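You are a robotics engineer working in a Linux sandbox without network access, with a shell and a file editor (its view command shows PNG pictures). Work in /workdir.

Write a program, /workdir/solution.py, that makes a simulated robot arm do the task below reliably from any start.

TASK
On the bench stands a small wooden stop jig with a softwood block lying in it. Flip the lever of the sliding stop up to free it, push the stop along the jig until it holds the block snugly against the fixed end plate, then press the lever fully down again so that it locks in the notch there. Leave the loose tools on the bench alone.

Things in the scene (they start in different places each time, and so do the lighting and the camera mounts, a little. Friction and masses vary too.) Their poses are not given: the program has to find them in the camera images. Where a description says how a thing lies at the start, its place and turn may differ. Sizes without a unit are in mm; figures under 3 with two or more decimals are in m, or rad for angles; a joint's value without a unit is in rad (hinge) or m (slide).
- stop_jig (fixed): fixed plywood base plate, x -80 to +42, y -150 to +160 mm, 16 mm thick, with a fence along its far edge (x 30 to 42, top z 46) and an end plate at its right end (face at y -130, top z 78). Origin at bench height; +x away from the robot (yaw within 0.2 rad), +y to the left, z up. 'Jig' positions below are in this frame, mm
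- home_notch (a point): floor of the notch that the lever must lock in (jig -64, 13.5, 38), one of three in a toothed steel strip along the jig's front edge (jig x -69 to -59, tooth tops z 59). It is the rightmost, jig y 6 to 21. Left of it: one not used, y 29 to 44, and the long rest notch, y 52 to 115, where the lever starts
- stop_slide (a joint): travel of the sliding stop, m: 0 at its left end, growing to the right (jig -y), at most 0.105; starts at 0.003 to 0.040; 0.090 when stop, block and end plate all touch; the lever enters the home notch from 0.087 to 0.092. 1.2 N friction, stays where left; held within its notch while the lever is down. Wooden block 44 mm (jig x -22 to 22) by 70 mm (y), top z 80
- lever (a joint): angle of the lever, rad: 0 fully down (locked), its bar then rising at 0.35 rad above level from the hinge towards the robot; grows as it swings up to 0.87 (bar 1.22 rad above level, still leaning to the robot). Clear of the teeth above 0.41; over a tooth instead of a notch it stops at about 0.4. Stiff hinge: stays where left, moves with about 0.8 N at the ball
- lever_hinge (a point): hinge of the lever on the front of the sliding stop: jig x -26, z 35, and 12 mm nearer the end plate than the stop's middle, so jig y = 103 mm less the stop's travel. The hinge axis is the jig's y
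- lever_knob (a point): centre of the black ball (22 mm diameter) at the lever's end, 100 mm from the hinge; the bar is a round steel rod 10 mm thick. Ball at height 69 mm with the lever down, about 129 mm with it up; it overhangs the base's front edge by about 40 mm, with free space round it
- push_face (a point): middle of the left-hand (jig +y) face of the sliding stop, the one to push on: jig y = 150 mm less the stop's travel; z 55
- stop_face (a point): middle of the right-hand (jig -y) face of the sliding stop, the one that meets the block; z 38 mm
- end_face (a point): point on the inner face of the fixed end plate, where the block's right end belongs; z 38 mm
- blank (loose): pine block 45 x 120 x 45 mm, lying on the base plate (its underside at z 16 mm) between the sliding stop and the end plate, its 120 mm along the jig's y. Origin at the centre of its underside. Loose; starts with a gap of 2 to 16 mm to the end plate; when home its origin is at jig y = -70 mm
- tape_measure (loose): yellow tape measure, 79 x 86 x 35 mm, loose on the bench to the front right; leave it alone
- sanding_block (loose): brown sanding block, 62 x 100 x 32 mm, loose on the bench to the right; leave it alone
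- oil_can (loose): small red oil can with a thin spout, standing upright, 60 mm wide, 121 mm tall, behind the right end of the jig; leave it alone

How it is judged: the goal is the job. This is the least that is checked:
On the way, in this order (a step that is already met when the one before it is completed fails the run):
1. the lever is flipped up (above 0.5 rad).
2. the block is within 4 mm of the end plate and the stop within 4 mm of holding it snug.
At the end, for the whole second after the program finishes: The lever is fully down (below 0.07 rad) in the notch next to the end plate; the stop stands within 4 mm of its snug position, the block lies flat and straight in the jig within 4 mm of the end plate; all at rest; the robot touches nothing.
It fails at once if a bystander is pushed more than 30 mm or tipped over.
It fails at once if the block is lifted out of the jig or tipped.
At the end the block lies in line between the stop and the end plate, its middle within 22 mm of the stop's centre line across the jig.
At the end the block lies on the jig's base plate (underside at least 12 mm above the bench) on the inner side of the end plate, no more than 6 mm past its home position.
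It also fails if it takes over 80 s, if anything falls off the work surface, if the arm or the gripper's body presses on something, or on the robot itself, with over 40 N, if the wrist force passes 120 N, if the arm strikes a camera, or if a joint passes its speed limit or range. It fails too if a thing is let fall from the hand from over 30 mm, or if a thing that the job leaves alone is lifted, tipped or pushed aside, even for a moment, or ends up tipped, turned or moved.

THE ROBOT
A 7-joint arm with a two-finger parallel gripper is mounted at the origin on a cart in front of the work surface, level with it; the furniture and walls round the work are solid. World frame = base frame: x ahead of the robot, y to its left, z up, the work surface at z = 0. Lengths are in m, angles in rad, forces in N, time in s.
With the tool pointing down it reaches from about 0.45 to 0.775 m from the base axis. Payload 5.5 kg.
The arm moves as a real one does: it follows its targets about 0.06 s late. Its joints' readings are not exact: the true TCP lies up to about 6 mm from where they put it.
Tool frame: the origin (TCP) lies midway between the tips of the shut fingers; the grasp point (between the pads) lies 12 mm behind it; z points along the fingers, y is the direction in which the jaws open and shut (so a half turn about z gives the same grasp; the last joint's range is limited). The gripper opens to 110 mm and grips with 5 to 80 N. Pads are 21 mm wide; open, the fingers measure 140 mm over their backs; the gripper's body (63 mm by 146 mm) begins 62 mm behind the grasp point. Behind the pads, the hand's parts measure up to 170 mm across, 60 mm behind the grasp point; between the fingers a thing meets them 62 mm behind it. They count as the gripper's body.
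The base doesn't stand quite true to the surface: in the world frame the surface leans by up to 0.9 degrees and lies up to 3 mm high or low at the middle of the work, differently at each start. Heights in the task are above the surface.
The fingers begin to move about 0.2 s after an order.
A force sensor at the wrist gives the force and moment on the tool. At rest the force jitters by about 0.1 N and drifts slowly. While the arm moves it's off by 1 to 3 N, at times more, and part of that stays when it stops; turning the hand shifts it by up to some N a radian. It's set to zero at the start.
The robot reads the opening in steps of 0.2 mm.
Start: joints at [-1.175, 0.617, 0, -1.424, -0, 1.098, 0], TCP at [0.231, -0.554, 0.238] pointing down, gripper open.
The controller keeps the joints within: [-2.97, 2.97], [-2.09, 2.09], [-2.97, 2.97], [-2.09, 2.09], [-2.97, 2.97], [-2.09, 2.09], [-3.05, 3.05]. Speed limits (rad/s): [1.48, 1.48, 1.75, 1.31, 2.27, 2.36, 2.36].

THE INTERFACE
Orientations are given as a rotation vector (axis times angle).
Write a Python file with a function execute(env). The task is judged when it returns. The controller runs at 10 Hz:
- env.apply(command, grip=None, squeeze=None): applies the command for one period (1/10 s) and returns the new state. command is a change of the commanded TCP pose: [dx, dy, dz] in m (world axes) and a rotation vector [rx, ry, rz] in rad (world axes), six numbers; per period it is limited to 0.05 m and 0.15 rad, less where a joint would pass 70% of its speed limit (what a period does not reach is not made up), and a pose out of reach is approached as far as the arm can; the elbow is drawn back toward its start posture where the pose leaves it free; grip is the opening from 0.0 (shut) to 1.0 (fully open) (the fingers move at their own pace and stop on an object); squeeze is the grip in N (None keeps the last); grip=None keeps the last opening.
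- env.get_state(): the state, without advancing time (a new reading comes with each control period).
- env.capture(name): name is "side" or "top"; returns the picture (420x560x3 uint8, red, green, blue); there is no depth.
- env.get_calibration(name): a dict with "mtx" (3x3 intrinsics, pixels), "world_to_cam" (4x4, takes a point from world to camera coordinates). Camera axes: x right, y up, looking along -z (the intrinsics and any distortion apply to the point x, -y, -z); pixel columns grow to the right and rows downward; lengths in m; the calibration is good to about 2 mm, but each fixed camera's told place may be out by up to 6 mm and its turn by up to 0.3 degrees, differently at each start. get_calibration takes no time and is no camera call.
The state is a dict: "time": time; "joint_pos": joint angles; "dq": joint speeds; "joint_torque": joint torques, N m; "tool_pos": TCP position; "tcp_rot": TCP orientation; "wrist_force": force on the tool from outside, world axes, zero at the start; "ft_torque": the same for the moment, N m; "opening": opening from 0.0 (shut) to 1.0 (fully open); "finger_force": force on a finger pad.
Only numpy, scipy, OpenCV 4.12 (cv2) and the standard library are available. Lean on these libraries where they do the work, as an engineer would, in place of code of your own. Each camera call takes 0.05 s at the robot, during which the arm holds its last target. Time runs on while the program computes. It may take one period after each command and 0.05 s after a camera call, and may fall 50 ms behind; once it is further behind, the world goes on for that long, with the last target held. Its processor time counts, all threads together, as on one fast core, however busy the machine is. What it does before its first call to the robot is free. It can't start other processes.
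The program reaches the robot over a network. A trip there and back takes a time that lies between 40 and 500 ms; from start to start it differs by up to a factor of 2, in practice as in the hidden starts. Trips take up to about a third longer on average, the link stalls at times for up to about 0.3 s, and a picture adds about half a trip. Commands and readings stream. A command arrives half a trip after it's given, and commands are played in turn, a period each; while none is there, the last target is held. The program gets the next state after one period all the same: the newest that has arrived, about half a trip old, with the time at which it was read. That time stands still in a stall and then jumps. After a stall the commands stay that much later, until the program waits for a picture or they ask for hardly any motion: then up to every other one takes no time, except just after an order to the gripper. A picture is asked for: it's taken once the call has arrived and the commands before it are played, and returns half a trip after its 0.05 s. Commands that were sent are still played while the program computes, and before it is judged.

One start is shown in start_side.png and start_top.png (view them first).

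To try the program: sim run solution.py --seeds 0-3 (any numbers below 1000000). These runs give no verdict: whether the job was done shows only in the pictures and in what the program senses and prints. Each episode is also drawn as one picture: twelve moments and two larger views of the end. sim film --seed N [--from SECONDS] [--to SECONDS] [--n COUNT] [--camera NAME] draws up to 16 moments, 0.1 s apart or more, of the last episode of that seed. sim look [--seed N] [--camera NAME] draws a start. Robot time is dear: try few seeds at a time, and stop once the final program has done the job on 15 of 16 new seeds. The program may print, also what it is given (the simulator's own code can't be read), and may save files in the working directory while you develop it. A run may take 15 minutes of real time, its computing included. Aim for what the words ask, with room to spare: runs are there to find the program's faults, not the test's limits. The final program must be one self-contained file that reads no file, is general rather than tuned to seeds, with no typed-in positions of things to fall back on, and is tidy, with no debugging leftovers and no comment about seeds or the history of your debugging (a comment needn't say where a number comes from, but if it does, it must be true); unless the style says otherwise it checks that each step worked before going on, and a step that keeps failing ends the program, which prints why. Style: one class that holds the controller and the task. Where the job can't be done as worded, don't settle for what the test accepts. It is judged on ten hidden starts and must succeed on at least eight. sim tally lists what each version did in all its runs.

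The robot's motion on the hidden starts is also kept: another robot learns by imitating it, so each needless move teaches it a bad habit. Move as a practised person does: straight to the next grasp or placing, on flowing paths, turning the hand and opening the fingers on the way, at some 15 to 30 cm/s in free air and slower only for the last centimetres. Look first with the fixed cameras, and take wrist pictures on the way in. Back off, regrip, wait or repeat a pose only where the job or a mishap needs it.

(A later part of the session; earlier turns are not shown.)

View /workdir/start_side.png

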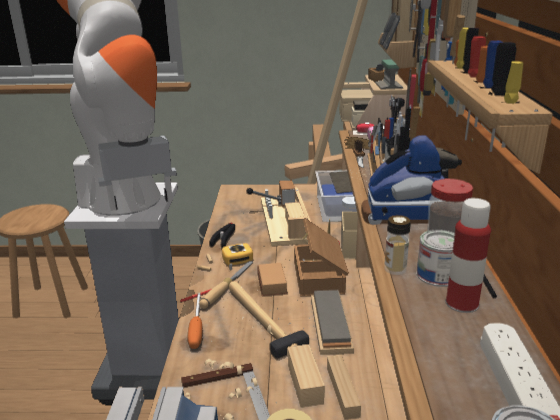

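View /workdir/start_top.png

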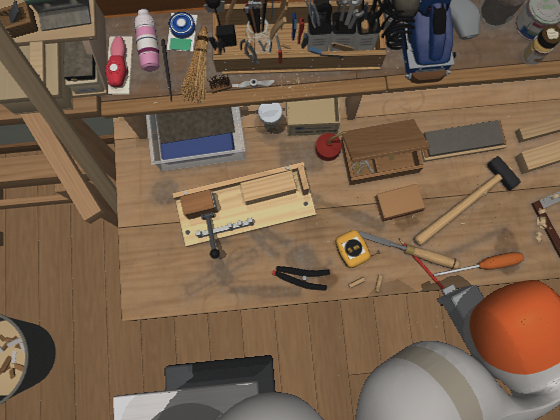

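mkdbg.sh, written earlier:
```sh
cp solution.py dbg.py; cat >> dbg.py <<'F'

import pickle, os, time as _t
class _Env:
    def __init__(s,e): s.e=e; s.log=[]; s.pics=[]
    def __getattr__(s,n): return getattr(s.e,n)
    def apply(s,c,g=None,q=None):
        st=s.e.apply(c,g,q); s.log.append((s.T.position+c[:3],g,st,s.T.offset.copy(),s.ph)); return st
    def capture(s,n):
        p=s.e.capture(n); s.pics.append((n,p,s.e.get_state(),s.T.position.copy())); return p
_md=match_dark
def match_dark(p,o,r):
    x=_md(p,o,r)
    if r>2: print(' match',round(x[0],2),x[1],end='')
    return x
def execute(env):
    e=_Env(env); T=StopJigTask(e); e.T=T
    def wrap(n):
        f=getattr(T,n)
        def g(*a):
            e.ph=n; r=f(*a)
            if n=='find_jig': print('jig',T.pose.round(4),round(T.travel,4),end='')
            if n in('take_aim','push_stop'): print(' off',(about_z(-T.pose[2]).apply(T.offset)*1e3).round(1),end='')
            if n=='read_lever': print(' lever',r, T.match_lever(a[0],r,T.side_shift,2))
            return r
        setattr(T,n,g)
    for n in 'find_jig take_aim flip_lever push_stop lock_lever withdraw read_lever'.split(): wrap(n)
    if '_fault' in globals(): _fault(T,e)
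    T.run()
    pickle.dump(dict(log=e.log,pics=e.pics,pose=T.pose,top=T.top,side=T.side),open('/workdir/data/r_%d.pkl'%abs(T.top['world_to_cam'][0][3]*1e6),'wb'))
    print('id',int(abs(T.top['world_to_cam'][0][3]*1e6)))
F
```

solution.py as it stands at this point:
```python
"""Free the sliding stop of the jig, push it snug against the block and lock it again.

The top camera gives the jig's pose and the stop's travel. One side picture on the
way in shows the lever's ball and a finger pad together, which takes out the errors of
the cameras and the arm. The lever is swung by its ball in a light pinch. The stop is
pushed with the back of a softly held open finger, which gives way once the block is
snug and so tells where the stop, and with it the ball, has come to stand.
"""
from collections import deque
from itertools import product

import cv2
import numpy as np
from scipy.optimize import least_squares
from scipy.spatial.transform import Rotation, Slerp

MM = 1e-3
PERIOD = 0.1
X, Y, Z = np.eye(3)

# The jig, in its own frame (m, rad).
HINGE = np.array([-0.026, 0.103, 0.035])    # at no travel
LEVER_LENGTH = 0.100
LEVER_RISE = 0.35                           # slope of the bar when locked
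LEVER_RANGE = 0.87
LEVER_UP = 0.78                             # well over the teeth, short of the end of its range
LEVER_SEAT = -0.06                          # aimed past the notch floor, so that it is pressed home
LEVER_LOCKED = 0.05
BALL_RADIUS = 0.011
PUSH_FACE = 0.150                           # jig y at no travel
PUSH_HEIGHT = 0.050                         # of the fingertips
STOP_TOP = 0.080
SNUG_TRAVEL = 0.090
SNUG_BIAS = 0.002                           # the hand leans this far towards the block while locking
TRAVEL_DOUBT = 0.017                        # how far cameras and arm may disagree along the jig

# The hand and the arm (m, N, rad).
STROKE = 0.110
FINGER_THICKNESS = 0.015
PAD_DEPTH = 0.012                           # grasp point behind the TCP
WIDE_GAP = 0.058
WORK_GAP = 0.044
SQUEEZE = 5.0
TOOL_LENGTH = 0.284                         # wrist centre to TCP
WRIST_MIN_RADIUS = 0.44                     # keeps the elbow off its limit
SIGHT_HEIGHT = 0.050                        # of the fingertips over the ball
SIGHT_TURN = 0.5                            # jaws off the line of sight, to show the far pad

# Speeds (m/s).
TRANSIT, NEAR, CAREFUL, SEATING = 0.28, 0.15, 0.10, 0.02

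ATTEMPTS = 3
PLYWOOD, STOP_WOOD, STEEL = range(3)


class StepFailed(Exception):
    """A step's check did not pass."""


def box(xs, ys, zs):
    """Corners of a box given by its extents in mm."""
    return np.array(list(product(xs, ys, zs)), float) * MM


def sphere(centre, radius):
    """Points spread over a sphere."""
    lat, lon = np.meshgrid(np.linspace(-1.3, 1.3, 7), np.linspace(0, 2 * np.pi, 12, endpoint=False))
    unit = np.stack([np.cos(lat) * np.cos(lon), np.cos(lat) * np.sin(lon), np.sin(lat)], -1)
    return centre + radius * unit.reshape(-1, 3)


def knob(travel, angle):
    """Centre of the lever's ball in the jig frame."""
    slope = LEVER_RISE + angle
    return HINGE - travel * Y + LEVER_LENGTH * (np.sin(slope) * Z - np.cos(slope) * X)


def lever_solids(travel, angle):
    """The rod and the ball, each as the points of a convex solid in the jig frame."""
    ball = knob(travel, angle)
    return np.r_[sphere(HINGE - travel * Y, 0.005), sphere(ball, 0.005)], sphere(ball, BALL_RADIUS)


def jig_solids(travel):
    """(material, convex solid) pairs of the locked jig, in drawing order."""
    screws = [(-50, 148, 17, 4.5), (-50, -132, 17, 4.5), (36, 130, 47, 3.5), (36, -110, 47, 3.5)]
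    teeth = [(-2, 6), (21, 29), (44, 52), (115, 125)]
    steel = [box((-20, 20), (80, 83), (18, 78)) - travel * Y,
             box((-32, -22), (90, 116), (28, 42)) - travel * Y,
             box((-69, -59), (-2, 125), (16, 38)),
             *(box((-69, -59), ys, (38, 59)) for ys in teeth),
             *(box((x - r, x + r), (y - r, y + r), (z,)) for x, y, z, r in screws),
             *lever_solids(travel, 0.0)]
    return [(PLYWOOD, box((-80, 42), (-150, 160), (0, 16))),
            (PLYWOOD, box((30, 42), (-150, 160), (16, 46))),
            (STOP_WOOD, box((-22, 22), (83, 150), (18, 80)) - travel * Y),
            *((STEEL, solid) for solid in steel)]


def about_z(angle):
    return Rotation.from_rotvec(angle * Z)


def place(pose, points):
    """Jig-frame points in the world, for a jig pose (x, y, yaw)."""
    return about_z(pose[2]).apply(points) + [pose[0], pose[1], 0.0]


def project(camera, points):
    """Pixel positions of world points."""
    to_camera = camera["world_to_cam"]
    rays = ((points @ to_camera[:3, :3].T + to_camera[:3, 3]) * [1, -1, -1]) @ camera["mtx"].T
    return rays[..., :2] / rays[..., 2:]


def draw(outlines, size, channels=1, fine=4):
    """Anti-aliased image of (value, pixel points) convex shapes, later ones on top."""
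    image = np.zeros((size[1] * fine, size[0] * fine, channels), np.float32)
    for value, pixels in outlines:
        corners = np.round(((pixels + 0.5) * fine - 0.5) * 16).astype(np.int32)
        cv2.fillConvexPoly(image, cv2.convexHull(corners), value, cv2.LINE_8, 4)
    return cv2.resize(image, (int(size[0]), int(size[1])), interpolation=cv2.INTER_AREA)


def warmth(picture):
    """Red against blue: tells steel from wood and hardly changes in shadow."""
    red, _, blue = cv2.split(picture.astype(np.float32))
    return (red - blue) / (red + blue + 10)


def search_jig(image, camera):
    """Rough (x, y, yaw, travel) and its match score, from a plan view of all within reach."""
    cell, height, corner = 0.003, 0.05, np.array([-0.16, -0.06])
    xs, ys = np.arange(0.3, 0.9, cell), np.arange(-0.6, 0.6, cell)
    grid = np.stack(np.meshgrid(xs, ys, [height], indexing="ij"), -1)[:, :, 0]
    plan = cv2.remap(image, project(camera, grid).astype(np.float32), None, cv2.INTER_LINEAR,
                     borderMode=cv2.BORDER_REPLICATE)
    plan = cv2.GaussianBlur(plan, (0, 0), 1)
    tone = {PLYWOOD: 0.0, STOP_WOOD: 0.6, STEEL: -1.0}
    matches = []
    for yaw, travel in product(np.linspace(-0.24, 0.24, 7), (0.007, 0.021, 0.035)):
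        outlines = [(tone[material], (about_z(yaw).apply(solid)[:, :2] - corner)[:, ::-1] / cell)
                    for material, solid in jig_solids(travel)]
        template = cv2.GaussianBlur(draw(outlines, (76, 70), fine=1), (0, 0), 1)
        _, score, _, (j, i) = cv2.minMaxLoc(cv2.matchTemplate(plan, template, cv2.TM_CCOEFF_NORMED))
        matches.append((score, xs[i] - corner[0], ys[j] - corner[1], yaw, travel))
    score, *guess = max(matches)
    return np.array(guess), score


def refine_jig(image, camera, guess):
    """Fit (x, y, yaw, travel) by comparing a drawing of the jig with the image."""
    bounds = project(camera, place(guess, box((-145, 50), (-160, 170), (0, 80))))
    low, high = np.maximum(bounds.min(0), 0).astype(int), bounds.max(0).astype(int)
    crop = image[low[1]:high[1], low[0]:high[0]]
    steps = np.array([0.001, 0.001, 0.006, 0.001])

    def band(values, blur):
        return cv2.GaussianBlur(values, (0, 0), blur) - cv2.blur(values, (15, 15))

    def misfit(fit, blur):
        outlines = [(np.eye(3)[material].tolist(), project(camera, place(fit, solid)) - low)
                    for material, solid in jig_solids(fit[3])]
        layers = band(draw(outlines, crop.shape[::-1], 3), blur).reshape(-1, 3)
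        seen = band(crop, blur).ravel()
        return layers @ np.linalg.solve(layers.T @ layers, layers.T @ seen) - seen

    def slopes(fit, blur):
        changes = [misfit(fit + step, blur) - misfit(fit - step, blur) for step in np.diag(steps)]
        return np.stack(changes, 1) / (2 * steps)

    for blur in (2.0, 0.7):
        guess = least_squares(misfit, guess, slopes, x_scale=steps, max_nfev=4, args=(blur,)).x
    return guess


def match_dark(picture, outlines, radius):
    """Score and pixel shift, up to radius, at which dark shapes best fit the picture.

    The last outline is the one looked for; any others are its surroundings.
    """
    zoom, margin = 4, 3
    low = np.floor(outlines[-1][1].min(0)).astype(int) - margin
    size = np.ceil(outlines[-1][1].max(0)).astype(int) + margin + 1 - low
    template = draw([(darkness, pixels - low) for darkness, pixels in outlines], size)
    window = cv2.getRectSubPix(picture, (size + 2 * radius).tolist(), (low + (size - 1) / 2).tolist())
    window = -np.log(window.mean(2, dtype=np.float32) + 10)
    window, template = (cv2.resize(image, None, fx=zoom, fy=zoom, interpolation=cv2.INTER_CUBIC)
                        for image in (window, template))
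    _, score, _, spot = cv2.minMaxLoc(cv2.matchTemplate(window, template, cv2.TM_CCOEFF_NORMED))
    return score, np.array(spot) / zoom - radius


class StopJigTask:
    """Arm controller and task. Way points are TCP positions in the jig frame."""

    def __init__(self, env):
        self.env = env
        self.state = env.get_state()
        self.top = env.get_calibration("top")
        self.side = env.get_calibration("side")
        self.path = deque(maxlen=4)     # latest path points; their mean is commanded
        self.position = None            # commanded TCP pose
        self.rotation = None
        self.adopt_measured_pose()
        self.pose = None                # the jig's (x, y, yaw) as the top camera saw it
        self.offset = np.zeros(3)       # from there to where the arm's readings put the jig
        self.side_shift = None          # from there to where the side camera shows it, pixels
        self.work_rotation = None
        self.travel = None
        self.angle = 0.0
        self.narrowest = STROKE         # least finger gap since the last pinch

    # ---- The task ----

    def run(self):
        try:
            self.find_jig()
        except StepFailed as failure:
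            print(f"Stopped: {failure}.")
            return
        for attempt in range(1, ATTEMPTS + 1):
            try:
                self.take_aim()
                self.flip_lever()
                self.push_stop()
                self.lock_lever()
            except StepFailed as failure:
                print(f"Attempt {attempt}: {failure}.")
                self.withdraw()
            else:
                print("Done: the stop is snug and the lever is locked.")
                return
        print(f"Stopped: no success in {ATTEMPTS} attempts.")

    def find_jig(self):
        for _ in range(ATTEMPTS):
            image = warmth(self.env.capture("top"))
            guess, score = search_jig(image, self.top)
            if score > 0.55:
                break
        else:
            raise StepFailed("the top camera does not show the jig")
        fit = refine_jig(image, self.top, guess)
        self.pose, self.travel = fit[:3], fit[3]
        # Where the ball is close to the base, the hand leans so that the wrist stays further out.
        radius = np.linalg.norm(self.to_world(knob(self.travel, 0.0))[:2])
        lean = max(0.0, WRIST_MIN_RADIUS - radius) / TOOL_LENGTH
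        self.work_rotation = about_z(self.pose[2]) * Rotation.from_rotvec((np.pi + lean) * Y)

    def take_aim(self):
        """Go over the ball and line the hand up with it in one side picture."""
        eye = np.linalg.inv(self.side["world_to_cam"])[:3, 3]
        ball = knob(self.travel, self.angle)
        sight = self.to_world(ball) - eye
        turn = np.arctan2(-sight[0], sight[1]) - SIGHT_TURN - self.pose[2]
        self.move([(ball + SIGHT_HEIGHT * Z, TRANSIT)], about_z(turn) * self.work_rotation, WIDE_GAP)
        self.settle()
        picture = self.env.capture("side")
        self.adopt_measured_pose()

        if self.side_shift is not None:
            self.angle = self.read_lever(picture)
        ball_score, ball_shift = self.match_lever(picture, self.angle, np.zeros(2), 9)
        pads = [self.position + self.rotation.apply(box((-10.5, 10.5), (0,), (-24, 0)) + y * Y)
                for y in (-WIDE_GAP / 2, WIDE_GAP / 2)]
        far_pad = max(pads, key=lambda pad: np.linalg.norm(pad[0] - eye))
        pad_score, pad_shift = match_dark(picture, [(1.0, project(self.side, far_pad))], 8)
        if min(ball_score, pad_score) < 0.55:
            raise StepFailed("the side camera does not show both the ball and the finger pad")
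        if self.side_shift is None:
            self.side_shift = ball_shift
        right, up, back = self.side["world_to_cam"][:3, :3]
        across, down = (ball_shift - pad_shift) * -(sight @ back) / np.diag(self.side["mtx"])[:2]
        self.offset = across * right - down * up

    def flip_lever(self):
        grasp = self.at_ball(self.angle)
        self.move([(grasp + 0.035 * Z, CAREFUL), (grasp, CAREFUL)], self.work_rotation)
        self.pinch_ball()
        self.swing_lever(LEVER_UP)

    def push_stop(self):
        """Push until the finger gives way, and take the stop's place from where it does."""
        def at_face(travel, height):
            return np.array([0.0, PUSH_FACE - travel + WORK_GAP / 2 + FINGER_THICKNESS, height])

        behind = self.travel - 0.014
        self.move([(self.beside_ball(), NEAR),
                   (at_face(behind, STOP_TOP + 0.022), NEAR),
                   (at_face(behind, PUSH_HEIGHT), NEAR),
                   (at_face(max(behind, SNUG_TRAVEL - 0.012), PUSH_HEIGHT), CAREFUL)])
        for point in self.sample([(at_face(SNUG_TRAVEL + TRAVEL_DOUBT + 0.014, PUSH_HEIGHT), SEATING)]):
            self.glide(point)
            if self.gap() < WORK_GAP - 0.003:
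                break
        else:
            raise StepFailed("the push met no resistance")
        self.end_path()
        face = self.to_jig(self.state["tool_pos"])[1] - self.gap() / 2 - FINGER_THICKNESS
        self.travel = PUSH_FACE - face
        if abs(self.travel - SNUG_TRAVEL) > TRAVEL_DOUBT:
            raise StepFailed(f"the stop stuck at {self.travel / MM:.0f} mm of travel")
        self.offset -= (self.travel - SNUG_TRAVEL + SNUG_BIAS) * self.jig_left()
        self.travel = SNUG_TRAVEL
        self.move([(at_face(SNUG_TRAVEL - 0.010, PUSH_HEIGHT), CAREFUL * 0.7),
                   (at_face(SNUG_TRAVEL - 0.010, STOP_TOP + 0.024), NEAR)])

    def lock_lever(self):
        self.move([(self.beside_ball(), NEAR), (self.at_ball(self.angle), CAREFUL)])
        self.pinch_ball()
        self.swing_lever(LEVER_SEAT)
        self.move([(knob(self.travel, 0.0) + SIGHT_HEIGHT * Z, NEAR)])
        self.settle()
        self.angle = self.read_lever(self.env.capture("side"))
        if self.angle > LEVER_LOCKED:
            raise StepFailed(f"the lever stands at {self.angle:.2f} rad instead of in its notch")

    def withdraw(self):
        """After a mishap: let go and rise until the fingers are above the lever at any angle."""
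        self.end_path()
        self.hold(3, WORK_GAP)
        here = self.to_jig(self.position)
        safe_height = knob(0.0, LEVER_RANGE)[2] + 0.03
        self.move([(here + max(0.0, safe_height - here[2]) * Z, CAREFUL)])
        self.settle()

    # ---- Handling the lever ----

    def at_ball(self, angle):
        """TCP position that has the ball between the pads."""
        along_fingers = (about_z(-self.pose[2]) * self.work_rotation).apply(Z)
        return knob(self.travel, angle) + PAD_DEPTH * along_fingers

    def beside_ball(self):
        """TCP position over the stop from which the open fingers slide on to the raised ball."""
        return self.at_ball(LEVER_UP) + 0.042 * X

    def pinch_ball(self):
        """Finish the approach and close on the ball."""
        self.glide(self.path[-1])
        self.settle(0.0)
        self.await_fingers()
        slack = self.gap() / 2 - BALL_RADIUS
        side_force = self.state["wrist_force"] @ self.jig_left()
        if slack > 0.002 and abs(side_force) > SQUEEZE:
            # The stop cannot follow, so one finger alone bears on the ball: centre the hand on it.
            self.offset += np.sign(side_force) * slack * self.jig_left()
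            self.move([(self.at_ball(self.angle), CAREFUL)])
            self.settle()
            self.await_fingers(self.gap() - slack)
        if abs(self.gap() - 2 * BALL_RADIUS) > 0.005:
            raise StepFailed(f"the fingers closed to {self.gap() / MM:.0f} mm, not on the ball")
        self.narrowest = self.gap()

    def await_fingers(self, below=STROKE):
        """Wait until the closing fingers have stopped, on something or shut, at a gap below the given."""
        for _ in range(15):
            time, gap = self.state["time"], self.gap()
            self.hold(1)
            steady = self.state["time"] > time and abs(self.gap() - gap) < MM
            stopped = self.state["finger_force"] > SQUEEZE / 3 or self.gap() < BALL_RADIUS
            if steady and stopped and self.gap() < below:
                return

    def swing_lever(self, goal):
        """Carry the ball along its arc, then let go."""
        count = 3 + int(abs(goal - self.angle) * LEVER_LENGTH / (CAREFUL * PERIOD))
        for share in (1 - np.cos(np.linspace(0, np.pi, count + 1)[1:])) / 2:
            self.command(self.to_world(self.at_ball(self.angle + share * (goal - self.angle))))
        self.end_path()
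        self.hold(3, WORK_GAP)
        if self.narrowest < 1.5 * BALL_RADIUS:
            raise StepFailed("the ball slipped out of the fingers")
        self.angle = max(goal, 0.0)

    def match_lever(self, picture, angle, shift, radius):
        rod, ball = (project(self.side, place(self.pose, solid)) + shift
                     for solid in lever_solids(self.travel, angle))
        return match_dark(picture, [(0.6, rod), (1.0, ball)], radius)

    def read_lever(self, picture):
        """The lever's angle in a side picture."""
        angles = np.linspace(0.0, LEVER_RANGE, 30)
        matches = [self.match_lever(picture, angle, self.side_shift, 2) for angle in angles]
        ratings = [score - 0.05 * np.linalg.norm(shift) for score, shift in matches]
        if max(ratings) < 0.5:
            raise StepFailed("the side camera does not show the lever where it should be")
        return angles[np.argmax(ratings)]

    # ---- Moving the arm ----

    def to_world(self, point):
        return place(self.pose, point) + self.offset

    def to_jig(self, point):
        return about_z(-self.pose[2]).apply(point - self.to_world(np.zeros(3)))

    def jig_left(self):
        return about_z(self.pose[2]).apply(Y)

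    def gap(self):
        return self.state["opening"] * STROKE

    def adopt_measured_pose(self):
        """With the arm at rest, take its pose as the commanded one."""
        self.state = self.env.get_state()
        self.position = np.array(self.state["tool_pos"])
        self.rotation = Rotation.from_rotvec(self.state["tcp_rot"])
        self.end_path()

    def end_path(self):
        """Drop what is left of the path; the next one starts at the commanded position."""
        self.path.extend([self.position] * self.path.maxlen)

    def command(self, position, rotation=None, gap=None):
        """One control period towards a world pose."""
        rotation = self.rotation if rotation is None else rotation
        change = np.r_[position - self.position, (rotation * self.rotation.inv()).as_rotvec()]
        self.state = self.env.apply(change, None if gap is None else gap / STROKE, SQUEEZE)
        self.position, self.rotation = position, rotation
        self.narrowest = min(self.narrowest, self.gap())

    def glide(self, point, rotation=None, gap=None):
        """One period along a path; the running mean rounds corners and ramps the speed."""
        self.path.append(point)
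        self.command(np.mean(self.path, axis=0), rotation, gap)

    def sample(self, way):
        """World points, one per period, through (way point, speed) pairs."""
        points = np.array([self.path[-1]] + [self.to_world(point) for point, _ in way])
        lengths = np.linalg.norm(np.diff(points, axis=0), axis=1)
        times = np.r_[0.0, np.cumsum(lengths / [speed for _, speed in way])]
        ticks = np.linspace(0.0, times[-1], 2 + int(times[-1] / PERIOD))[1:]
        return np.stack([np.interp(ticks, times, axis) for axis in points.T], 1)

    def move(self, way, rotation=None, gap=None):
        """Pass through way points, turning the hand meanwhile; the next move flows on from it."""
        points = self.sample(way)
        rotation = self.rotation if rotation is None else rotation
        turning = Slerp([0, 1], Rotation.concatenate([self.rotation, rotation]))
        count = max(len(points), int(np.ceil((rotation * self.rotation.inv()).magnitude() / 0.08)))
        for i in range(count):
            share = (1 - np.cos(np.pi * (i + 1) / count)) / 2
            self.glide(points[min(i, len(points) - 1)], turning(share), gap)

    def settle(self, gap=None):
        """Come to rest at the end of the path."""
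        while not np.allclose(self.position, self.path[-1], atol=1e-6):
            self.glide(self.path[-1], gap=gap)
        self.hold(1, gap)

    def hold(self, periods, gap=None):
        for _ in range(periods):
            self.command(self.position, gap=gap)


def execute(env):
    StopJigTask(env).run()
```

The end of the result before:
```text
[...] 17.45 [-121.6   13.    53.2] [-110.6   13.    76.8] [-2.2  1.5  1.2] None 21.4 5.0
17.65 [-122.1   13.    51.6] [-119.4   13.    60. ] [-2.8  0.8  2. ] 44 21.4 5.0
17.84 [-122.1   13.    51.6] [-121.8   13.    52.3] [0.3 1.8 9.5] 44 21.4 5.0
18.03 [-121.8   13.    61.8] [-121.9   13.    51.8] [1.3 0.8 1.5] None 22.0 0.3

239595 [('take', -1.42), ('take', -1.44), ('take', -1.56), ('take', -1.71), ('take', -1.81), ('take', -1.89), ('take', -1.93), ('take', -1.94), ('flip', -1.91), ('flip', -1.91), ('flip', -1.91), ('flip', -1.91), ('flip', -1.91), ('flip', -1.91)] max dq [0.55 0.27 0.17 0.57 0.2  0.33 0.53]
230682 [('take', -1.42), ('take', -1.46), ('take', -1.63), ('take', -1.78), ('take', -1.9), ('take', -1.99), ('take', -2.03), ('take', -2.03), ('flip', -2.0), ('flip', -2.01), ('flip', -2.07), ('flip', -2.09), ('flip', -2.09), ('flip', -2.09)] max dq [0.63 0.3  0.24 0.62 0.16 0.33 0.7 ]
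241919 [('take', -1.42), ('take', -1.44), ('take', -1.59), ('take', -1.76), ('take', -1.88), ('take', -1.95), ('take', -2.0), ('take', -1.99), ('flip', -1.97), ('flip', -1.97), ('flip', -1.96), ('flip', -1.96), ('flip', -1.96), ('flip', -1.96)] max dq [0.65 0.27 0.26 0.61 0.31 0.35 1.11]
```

```bash
cd /workdir; sed -i 's/^SNUG_BIAS = 0.002 /SNUG_BIAS = 0.003 /; s/^WRIST_MIN_RADIUS = 0.44 /WRIST_MIN_RADIUS = 0.45 /' solution.py; sh mkdbg.sh; sim run dbg.py --seeds 6-8
```

```text
seed 6: ran (16.54 s, 0.06 s of it while the program computed)
  peaks (forces smoothed over 0.04 s; joint_speed as a share of its limit): {'wrist_N': 14.08, 'joint_speed': 0.47}
  printed:
    jig [ 0.569  -0.1612 -0.0048] 0.0089 match 0.95 [ 2.   -2.25] match 0.97 [ 2.   -0.75] off [-0.   2.   4.3] off [-0.   2.3  4.3] lever 0.0 (0.9546608924865723, array([-0.25,  0.5 ]))
    Done: the stop is snug and the lever is locked.
    id 268202
    lock gaps [23.5, 23.5, 23.3, 22.9, 22.7, 22.7] fz [1.7, 4.1, 9.3, 9.3] min push gap 26.2 q4 -2.0
seed 7: ran (17.01 s, 0.1 s of it while the program computed)
  peaks (forces smoothed over 0.04 s; joint_speed as a share of its limit): {'wrist_N': 13.77, 'joint_speed': 0.47}
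  printed:
    jig [ 0.5314 -0.2069 -0.1856] 0.0276 match 0.95 [-2.   -1.25] match 0.96 [-1.75 -0.5 ] off [-1.   0.7  2.1] off [-1.  -0.4  2.1] lever 0.0 (0.8712888360023499, array([-0.5 ,  0.75]))
    Done: the stop is snug and the lever is locked.
    id 262669
    lock gaps [21.8, 21.8, 21.8, 21.8, 22.3, 22.7] fz [0.6, 8.7, 9.2, 9.5] min push gap 21.6 q4 -1.99
seed 8: ran (16.61 s, 0.08 s of it while the program computed)
  peaks (forces smoothed over 0.04 s; joint_speed as a share of its limit): {'wrist_N': 13.47, 'joint_speed': 0.45}
  printed:
    jig [ 0.557  -0.2339 -0.0913] 0.0265 match 0.97 [1. 1.] match 0.94 [0.5 1.5] off [1.5 0.8 1.3] off [1.5 3.6 1.3] lever 0.0 (0.952727735042572, array([-0.25,  0.5 ]))
    Done: the stop is snug and the lever is locked.
    id 201426
    lock gaps [23.7, 23.7, 23.3, 22.9, 22.3, 22.3] fz [2.0, 1.0, 8.8, 8.9] min push gap 22.9 q4 -1.93
seed 6 drawn, picture: /workdir/pics/film_23_6.png
seed 7 drawn, picture: /workdir/pics/film_23_7.png
seed 8 drawn, picture: /workdir/pics/film_23_8.png
3 run
```

```bash
cd /workdir; sed -i 's/# the hand leans this far towards the block while locking/# the hand bears this far towards the block while locking/; s/"""Wait until the closing fingers have stopped, on something or shut, at a gap below the given."""/"""Wait until the closing fingers have stopped, on something or shut, below a gap."""/' solution.py; sed -n '195,400p' solution.py; sim run solution.py --seeds 100-107
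```

```text
    """Arm controller and task. Way points are TCP positions in the jig frame."""

    def __init__(self, env):
        self.env = env
        self.state = env.get_state()
        self.top = env.get_calibration("top")
        self.side = env.get_calibration("side")
        self.path = deque(maxlen=4)     # latest path points; their mean is commanded
        self.position = None            # commanded TCP pose
        self.rotation = None
        self.adopt_measured_pose()
        self.pose = None                # the jig's (x, y, yaw) as the top camera saw it
        self.offset = np.zeros(3)       # from there to where the arm's readings put the jig
        self.side_shift = None          # from there to where the side camera shows it, pixels
        self.work_rotation = None
        self.travel = None
        self.angle = 0.0
        self.narrowest = STROKE         # least finger gap since the last pinch

    # ---- The task ----

    def run(self):
        try:
            self.find_jig()
        except StepFailed as failure:
            print(f"Stopped: {failure}.")
            return
        for attempt in range(1, ATTEMPTS + 1):
            try:
                self.take_aim()
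                self.flip_lever()
                self.push_stop()
                self.lock_lever()
            except StepFailed as failure:
                print(f"Attempt {attempt}: {failure}.")
                self.withdraw()
            else:
                print("Done: the stop is snug and the lever is locked.")
                return
        print(f"Stopped: no success in {ATTEMPTS} attempts.")

    def find_jig(self):
        for _ in range(ATTEMPTS):
            image = warmth(self.env.capture("top"))
            guess, score = search_jig(image, self.top)
            if score > 0.55:
                break
        else:
            raise StepFailed("the top camera does not show the jig")
        fit = refine_jig(image, self.top, guess)
        self.pose, self.travel = fit[:3], fit[3]
        # Where the ball is close to the base, the hand leans so that the wrist stays further out.
        radius = np.linalg.norm(self.to_world(knob(self.travel, 0.0))[:2])
        lean = max(0.0, WRIST_MIN_RADIUS - radius) / TOOL_LENGTH
        self.work_rotation = about_z(self.pose[2]) * Rotation.from_rotvec((np.pi + lean) * Y)

    def take_aim(self):
        """Go over the ball and line the hand up with it in one side picture."""
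        eye = np.linalg.inv(self.side["world_to_cam"])[:3, 3]
        ball = knob(self.travel, self.angle)
        sight = self.to_world(ball) - eye
        turn = np.arctan2(-sight[0], sight[1]) - SIGHT_TURN - self.pose[2]
        self.move([(ball + SIGHT_HEIGHT * Z, TRANSIT)], about_z(turn) * self.work_rotation, WIDE_GAP)
        self.settle()
        picture = self.env.capture("side")
        self.adopt_measured_pose()

        if self.side_shift is not None:
            self.angle = self.read_lever(picture)
        ball_score, ball_shift = self.match_lever(picture, self.angle, np.zeros(2), 9)
        pads = [self.position + self.rotation.apply(box((-10.5, 10.5), (0,), (-24, 0)) + y * Y)
                for y in (-WIDE_GAP / 2, WIDE_GAP / 2)]
        far_pad = max(pads, key=lambda pad: np.linalg.norm(pad[0] - eye))
        pad_score, pad_shift = match_dark(picture, [(1.0, project(self.side, far_pad))], 8)
        if min(ball_score, pad_score) < 0.55:
            raise StepFailed("the side camera does not show both the ball and the finger pad")
        if self.side_shift is None:
            self.side_shift = ball_shift
        right, up, back = self.side["world_to_cam"][:3, :3]
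        across, down = (ball_shift - pad_shift) * -(sight @ back) / np.diag(self.side["mtx"])[:2]
        self.offset = across * right - down * up

    def flip_lever(self):
        grasp = self.at_ball(self.angle)
        self.move([(grasp + 0.035 * Z, CAREFUL), (grasp, CAREFUL)], self.work_rotation)
        self.pinch_ball()
        self.swing_lever(LEVER_UP)

    def push_stop(self):
        """Push until the finger gives way, and take the stop's place from where it does."""
        def at_face(travel, height):
            return np.array([0.0, PUSH_FACE - travel + WORK_GAP / 2 + FINGER_THICKNESS, height])

        behind = self.travel - 0.014
        self.move([(self.beside_ball(), NEAR),
                   (at_face(behind, STOP_TOP + 0.022), NEAR),
                   (at_face(behind, PUSH_HEIGHT), NEAR),
                   (at_face(max(behind, SNUG_TRAVEL - 0.012), PUSH_HEIGHT), CAREFUL)])
        for point in self.sample([(at_face(SNUG_TRAVEL + TRAVEL_DOUBT + 0.014, PUSH_HEIGHT), SEATING)]):
            self.glide(point)
            if self.gap() < WORK_GAP - 0.003:
                break
        else:
            raise StepFailed("the push met no resistance")
        self.end_path()
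        face = self.to_jig(self.state["tool_pos"])[1] - self.gap() / 2 - FINGER_THICKNESS
        self.travel = PUSH_FACE - face
        if abs(self.travel - SNUG_TRAVEL) > TRAVEL_DOUBT:
            raise StepFailed(f"the stop stuck at {self.travel / MM:.0f} mm of travel")
        self.offset -= (self.travel - SNUG_TRAVEL + SNUG_BIAS) * self.jig_left()
        self.travel = SNUG_TRAVEL
        self.move([(at_face(SNUG_TRAVEL - 0.010, PUSH_HEIGHT), CAREFUL * 0.7),
                   (at_face(SNUG_TRAVEL - 0.010, STOP_TOP + 0.024), NEAR)])

    def lock_lever(self):
        self.move([(self.beside_ball(), NEAR), (self.at_ball(self.angle), CAREFUL)])
        self.pinch_ball()
        self.swing_lever(LEVER_SEAT)
        self.move([(knob(self.travel, 0.0) + SIGHT_HEIGHT * Z, NEAR)])
        self.settle()
        self.angle = self.read_lever(self.env.capture("side"))
        if self.angle > LEVER_LOCKED:
            raise StepFailed(f"the lever stands at {self.angle:.2f} rad instead of in its notch")

    def withdraw(self):
        """After a mishap: let go and rise until the fingers are above the lever at any angle."""
        self.end_path()
        self.hold(3, WORK_GAP)
        here = self.to_jig(self.position)
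        safe_height = knob(0.0, LEVER_RANGE)[2] + 0.03
        self.move([(here + max(0.0, safe_height - here[2]) * Z, CAREFUL)])
        self.settle()

    # ---- Handling the lever ----

    def at_ball(self, angle):
        """TCP position that has the ball between the pads."""
        along_fingers = (about_z(-self.pose[2]) * self.work_rotation).apply(Z)
        return knob(self.travel, angle) + PAD_DEPTH * along_fingers

    def beside_ball(self):
        """TCP position over the stop from which the open fingers slide on to the raised ball."""
        return self.at_ball(LEVER_UP) + 0.042 * X

    def pinch_ball(self):
        """Finish the approach and close on the ball."""
        self.glide(self.path[-1])
        self.settle(0.0)
        self.await_fingers()
        slack = self.gap() / 2 - BALL_RADIUS
        side_force = self.state["wrist_force"] @ self.jig_left()
        if slack > 0.002 and abs(side_force) > SQUEEZE:
            # The stop cannot follow, so one finger alone bears on the ball: centre the hand on it.
            self.offset += np.sign(side_force) * slack * self.jig_left()
            self.move([(self.at_ball(self.angle), CAREFUL)])
            self.settle()
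            self.await_fingers(self.gap() - slack)
        if abs(self.gap() - 2 * BALL_RADIUS) > 0.005:
            raise StepFailed(f"the fingers closed to {self.gap() / MM:.0f} mm, not on the ball")
        self.narrowest = self.gap()

    def await_fingers(self, below=STROKE):
        """Wait until the closing fingers have stopped, on something or shut, below a gap."""
        for _ in range(15):
            time, gap = self.state["time"], self.gap()
            self.hold(1)
            steady = self.state["time"] > time and abs(self.gap() - gap) < MM
            stopped = self.state["finger_force"] > SQUEEZE / 3 or self.gap() < BALL_RADIUS
            if steady and stopped and self.gap() < below:
                return

    def swing_lever(self, goal):
        """Carry the ball along its arc, then let go."""
        count = 3 + int(abs(goal - self.angle) * LEVER_LENGTH / (CAREFUL * PERIOD))
        for share in (1 - np.cos(np.linspace(0, np.pi, count + 1)[1:])) / 2:
            self.command(self.to_world(self.at_ball(self.angle + share * (goal - self.angle))))
        self.end_path()
        self.hold(3, WORK_GAP)
        if self.narrowest < 1.5 * BALL_RADIUS:
            raise StepFailed("the ball slipped out of the fingers")
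        self.angle = max(goal, 0.0)

    def match_lever(self, picture, angle, shift, radius):
        rod, ball = (project(self.side, place(self.pose, solid)) + shift
                     for solid in lever_solids(self.travel, angle))
        return match_dark(picture, [(0.6, rod), (1.0, ball)], radius)

    def read_lever(self, picture):
        """The lever's angle in a side picture."""
        angles = np.linspace(0.0, LEVER_RANGE, 30)
        matches = [self.match_lever(picture, angle, self.side_shift, 2) for angle in angles]
        ratings = [score - 0.05 * np.linalg.norm(shift) for score, shift in matches]
        if max(ratings) < 0.5:
            raise StepFailed("the side camera does not show the lever where it should be")
        return angles[np.argmax(ratings)]

    # ---- Moving the arm ----

    def to_world(self, point):
        return place(self.pose, point) + self.offset

    def to_jig(self, point):
        return about_z(-self.pose[2]).apply(point - self.to_world(np.zeros(3)))

    def jig_left(self):
        return about_z(self.pose[2]).apply(Y)
seed 100: ran (15.1 s, 0.06 s of it while the program computed)
  peaks (forces smoothed over 0.04 s; joint_speed as a share of its limit): {'wrist_N': 14.41, 'joint_speed': 0.42}
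  printed:
    Done: the stop is snug and the lever is locked.
seed 101: ran (15.88 s, 0.07 s of it while the program computed)
  peaks (forces smoothed over 0.04 s; joint_speed as a share of its limit): {'wrist_N': 12.44, 'joint_speed': 0.41}
  printed:
    Done: the stop is snug and the lever is locked.
seed 102: ran (15.93 s, 0.09 s of it while the program computed)
  peaks (forces smoothed over 0.04 s; joint_speed as a share of its limit): {'wrist_N': 14.21, 'joint_speed': 0.4}
  printed:
    Done: the stop is snug and the lever is locked.
seed 103: ran (16.26 s, 0.12 s of it while the program computed)
  peaks (forces smoothed over 0.04 s; joint_speed as a share of its limit): {'wrist_N': 14.05, 'joint_speed': 0.44}
  printed:
    Done: the stop is snug and the lever is locked.
seed 104: ran (15.55 s)
  peaks (forces smoothed over 0.04 s; joint_speed as a share of its limit): {'wrist_N': 13.44, 'joint_speed': 0.48}
  printed:
    Done: the stop is snug and the lever is locked.
seed 105: ran (16.59 s, 0.07 s of it while the program computed)
  peaks (forces smoothed over 0.04 s; joint_speed as a share of its limit): {'wrist_N': 13.62, 'joint_speed': 0.47}
  printed:
    Done: the stop is snug and the lever is locked.
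seed 106: ran (16.69 s, 0.11 s of it while the program computed)
  peaks (forces smoothed over 0.04 s; joint_speed as a share of its limit): {'wrist_N': 13.22, 'joint_speed': 0.42}
  printed:
    Done: the stop is snug and the lever is locked.
seed 107: ran (15.42 s, 0.05 s of it while the program computed)
  peaks (forces smoothed over 0.04 s; joint_speed as a share of its limit): {'wrist_N': 14.7, 'joint_speed': 0.45}
  printed:
    Done: the stop is snug and the lever is locked.
seed 100 drawn, picture: /workdir/pics/film_31_100.png
seed 101 drawn, picture: /workdir/pics/film_31_101.png
seed 102 drawn, picture: /workdir/pics/film_31_102.png
seed 103 drawn, picture: /workdir/pics/film_31_103.png
seed 104 drawn, picture: /workdir/pics/film_31_104.png
seed 105 drawn, picture: /workdir/pics/film_31_105.png
seed 106 drawn, picture: /workdir/pics/film_31_106.png
seed 107 drawn, picture: /workdir/pics/film_31_107.png
8 run
```

```bash
cd /workdir; sim run solution.py --seeds 108-115 | grep -v -e printed -e drawn; sim tally; python3 - <<'E'
import cv2,glob
for k,seeds in enumerate((range(100,108),range(108,116))):
    R=[]
    for s in seeds:
        im=cv2.imread(glob.glob('pics/film_*_%d.png'%s)[0])
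        a=cv2.resize(im[830:990,210:400],(475,400),interpolation=cv2.INTER_CUBIC); b=cv2.resize(im[850:962,830:963],(475,400),interpolation=cv2.INTER_CUBIC)
        cv2.putText(a,str(s),(5,25),0,.9,(0,255,255),2); R.append(cv2.hconcat([a,b]))
    cv2.imwrite('end%d.png'%k,cv2.vconcat([cv2.hconcat(R[i:i+2]) for i in range(0,8,2)]))
E
```

View /workdir/end0.png

View /workdir/end1.png

```text
seed 108: ran (15.71 s, 0.15 s of it while the program computed)
  peaks (forces smoothed over 0.04 s; joint_speed as a share of its limit): {'wrist_N': 14.53, 'joint_speed': 0.49}
    Done: the stop is snug and the lever is locked.
seed 109: ran (15.53 s, 0.13 s of it while the program computed)
  peaks (forces smoothed over 0.04 s; joint_speed as a share of its limit): {'wrist_N': 14.88, 'joint_speed': 0.49}
    Done: the stop is snug and the lever is locked.
seed 110: ran (16.63 s)
  peaks (forces smoothed over 0.04 s; joint_speed as a share of its limit): {'wrist_N': 14.05, 'joint_speed': 0.47}
    Done: the stop is snug and the lever is locked.
seed 111: ran (16.21 s, 0.12 s of it while the program computed)
  peaks (forces smoothed over 0.04 s; joint_speed as a share of its limit): {'wrist_N': 13.43, 'joint_speed': 0.47}
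    Done: the stop is snug and the lever is locked.
seed 112: ran (15.99 s, 0.08 s of it while the program computed)
  peaks (forces smoothed over 0.04 s; joint_speed as a share of its limit): {'wrist_N': 14.7, 'joint_speed': 0.48}
    Done: the stop is snug and the lever is locked.
seed 113: ran (17.0 s, 0.08 s of it while the program computed)
  peaks (forces smoothed over 0.04 s; joint_speed as a share of its limit): {'wrist_N': 12.47, 'joint_speed': 0.47}
    Done: the stop is snug and the lever is locked.
seed 114: ran (15.42 s, 0.05 s of it while the program computed)
  peaks (forces smoothed over 0.04 s; joint_speed as a share of its limit): {'wrist_N': 13.31, 'joint_speed': 0.47}
    Done: the stop is snug and the lever is locked.
seed 115: ran (15.53 s, 0.11 s of it while the program computed)
  peaks (forces smoothed over 0.04 s; joint_speed as a share of its limit): {'wrist_N': 12.49, 'joint_speed': 0.48}
    Done: the stop is snug and the lever is locked.
8 run
version 1, probe.py: 2 runs, on seeds 0-1; peak wrist force 0 N, highest fall 0 mm, largest shift of a thing to be left alone 0 mm
version 2, probe.py: 8 runs, on seeds 2-9; peak wrist force 0 N, highest fall 0 mm, largest shift of a thing to be left alone 0 mm
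version 3, ex1.py: 1 runs, on seeds 0; peak wrist force 36 N, highest fall 0 mm, largest shift of a thing to be left alone 0 mm
version 4, dbg.py: 1 runs, on seeds 0; peak wrist force 14 N, highest fall 0 mm, largest shift of a thing to be left alone 0 mm
version 5, dbg.py: 5 runs, on seeds 1-5; peak wrist force 11 N, highest fall 0 mm, largest shift of a thing to be left alone 0 mm
version 6, fault.py: 3 runs, on seeds 1-2,5; peak wrist force 12 N, highest fall 0 mm, largest shift of a thing to be left alone 0 mm
version 7, dbg.py: 3 runs, on seeds 6-8; peak wrist force 14 N, highest fall 0 mm, largest shift of a thing to be left alone 0 mm
version 8, solution.py as it stands: 16 runs, on seeds 100-115; peak wrist force 15 N, highest fall 0 mm, largest shift of a thing to be left alone 0 mm
```

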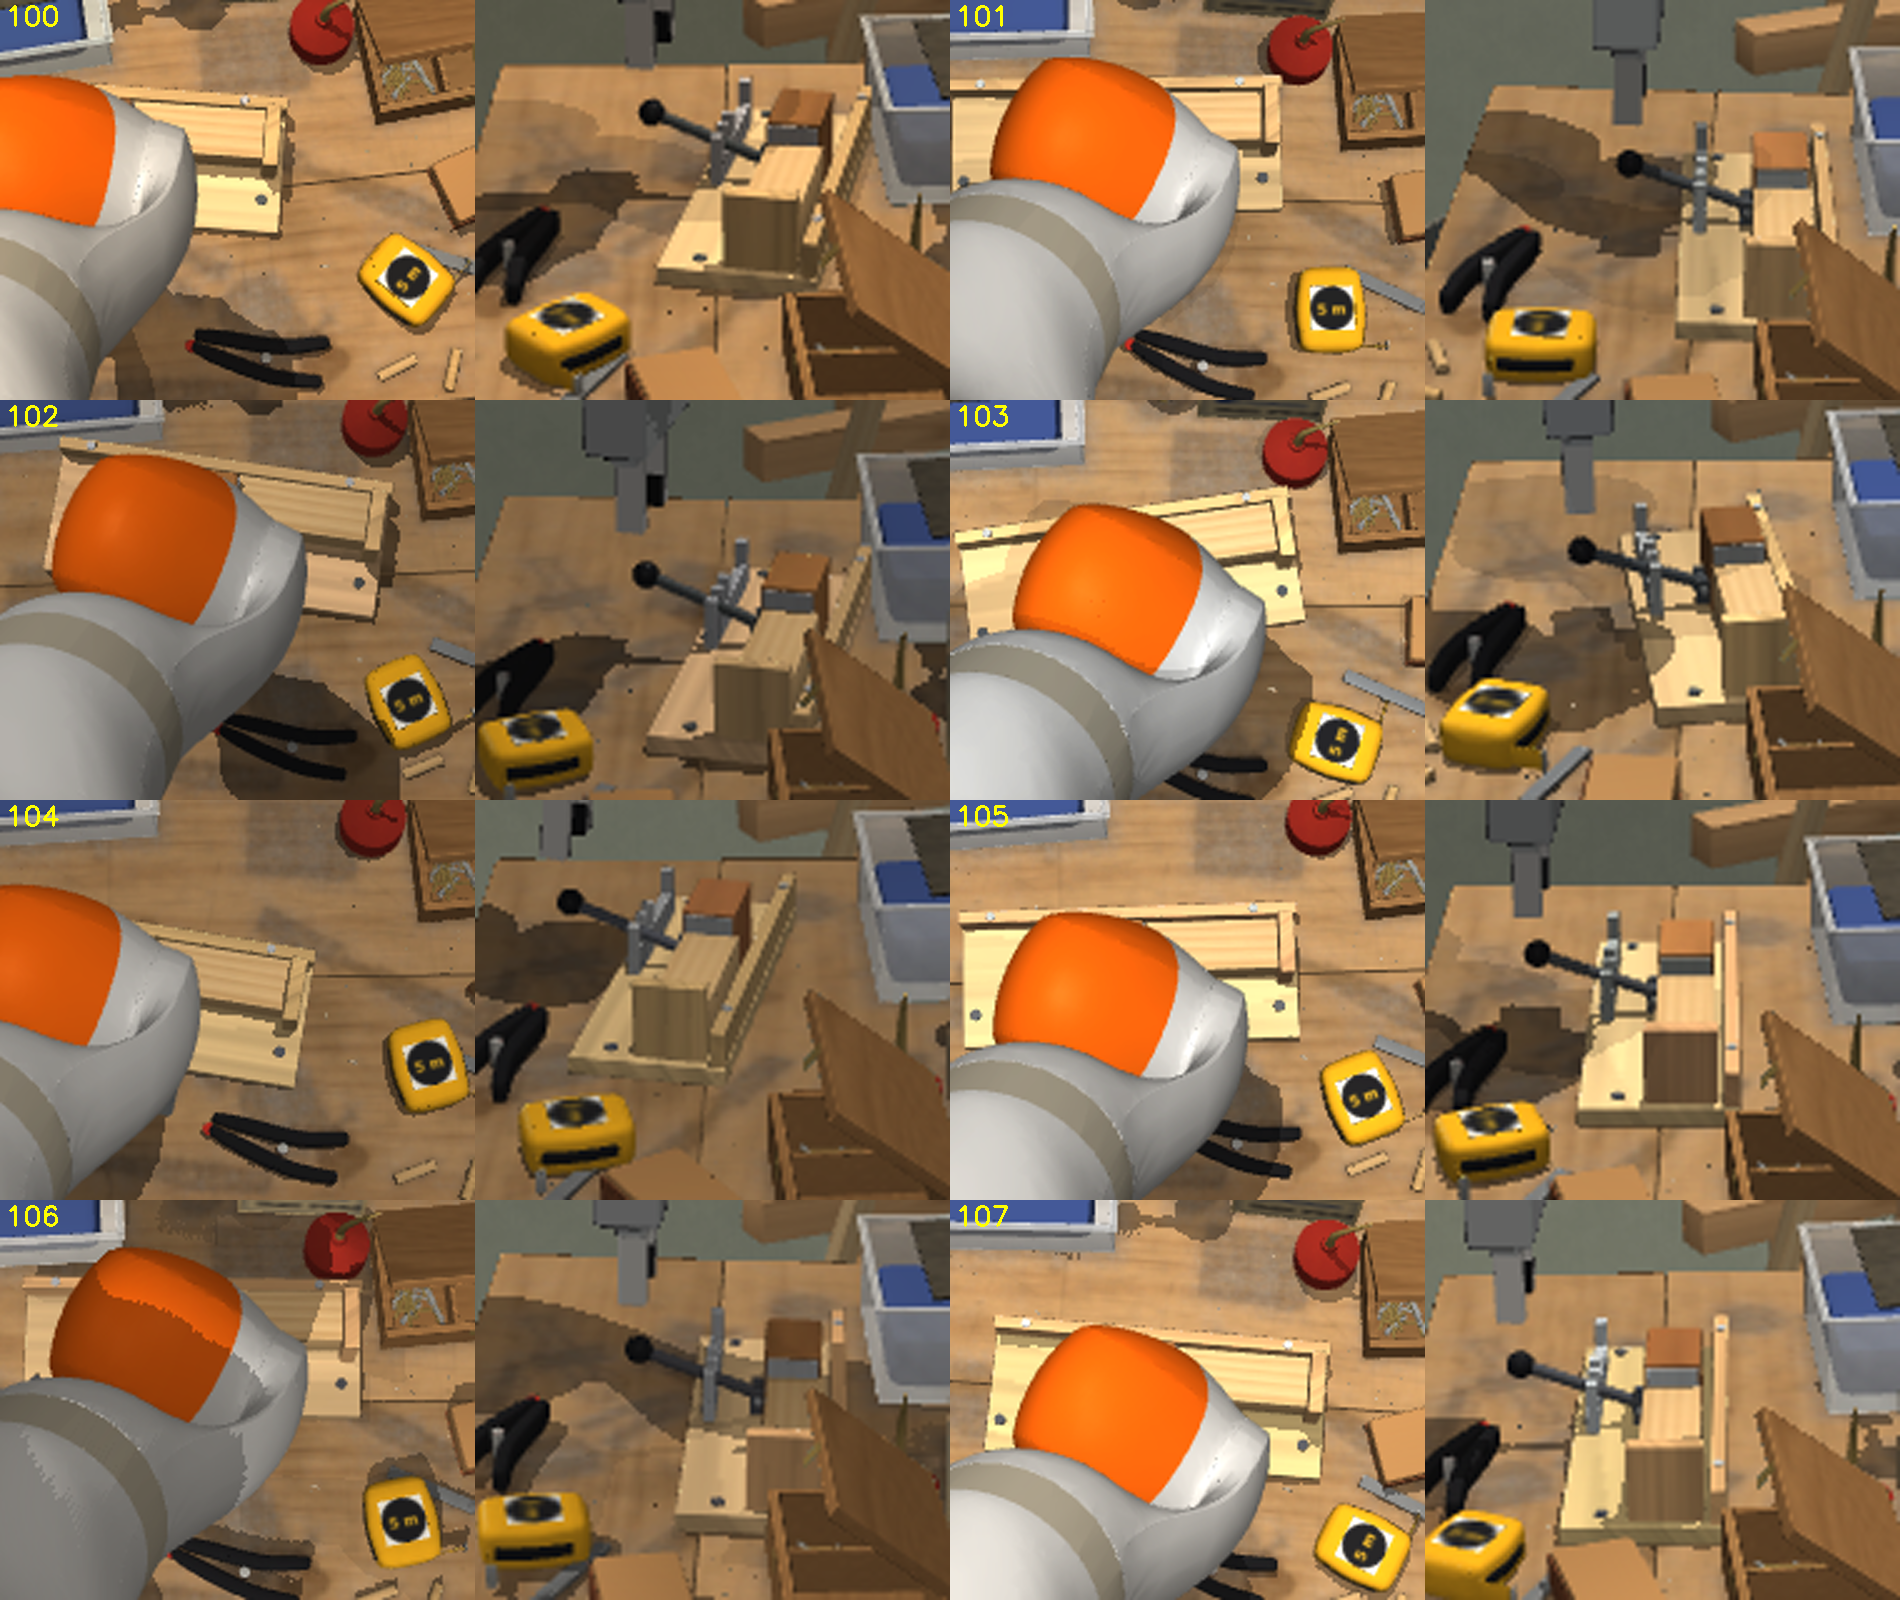

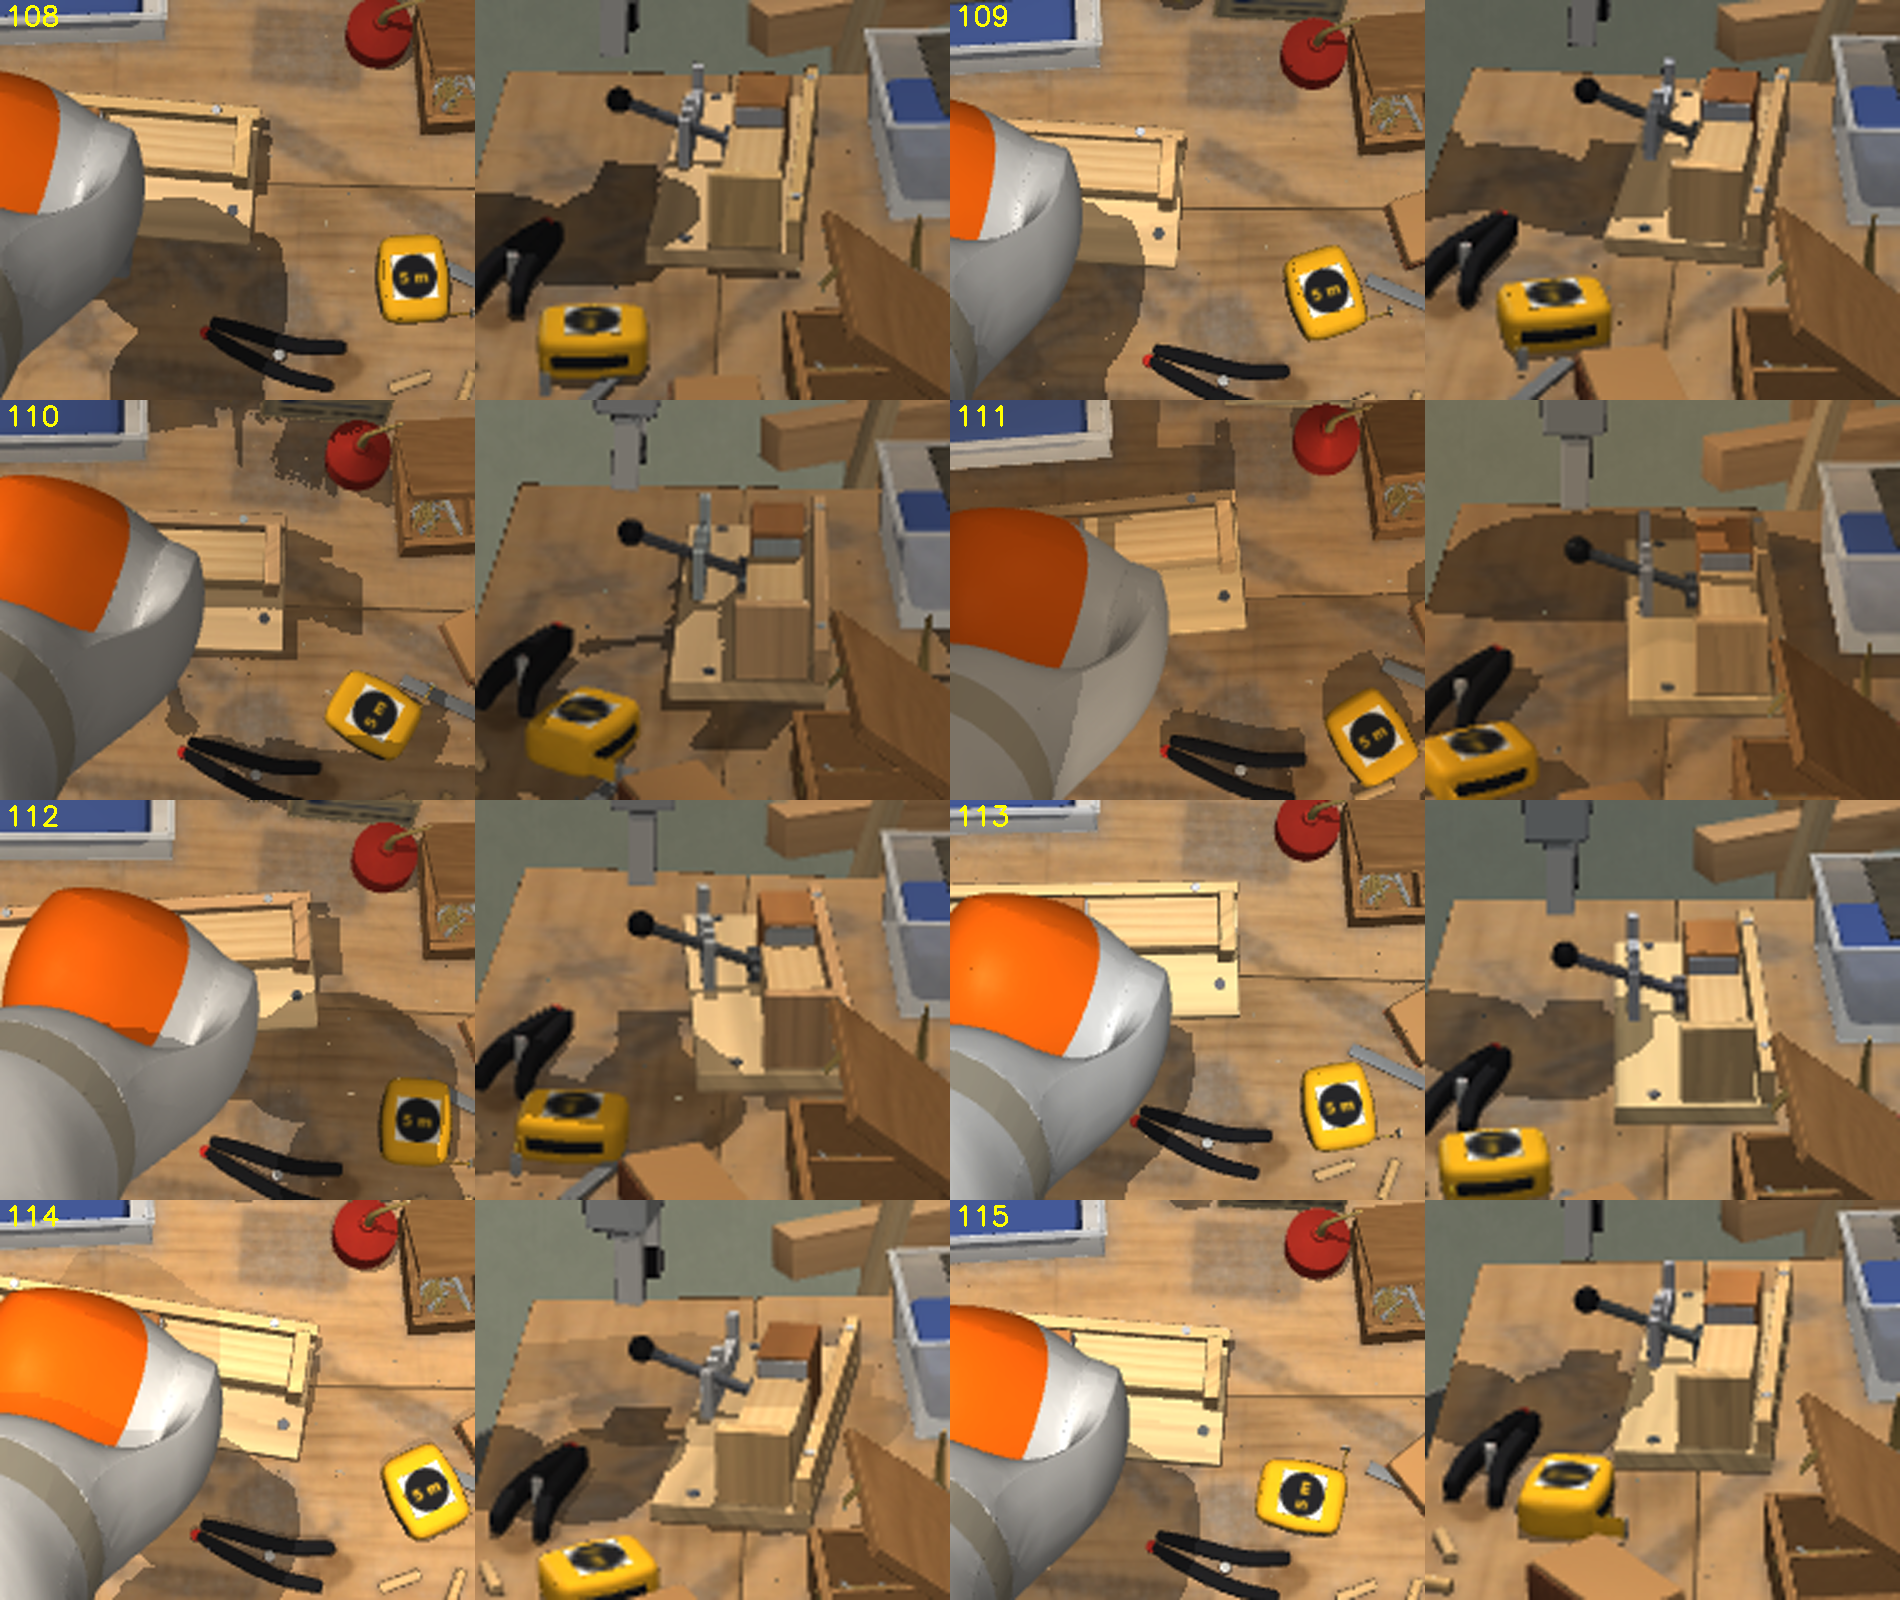

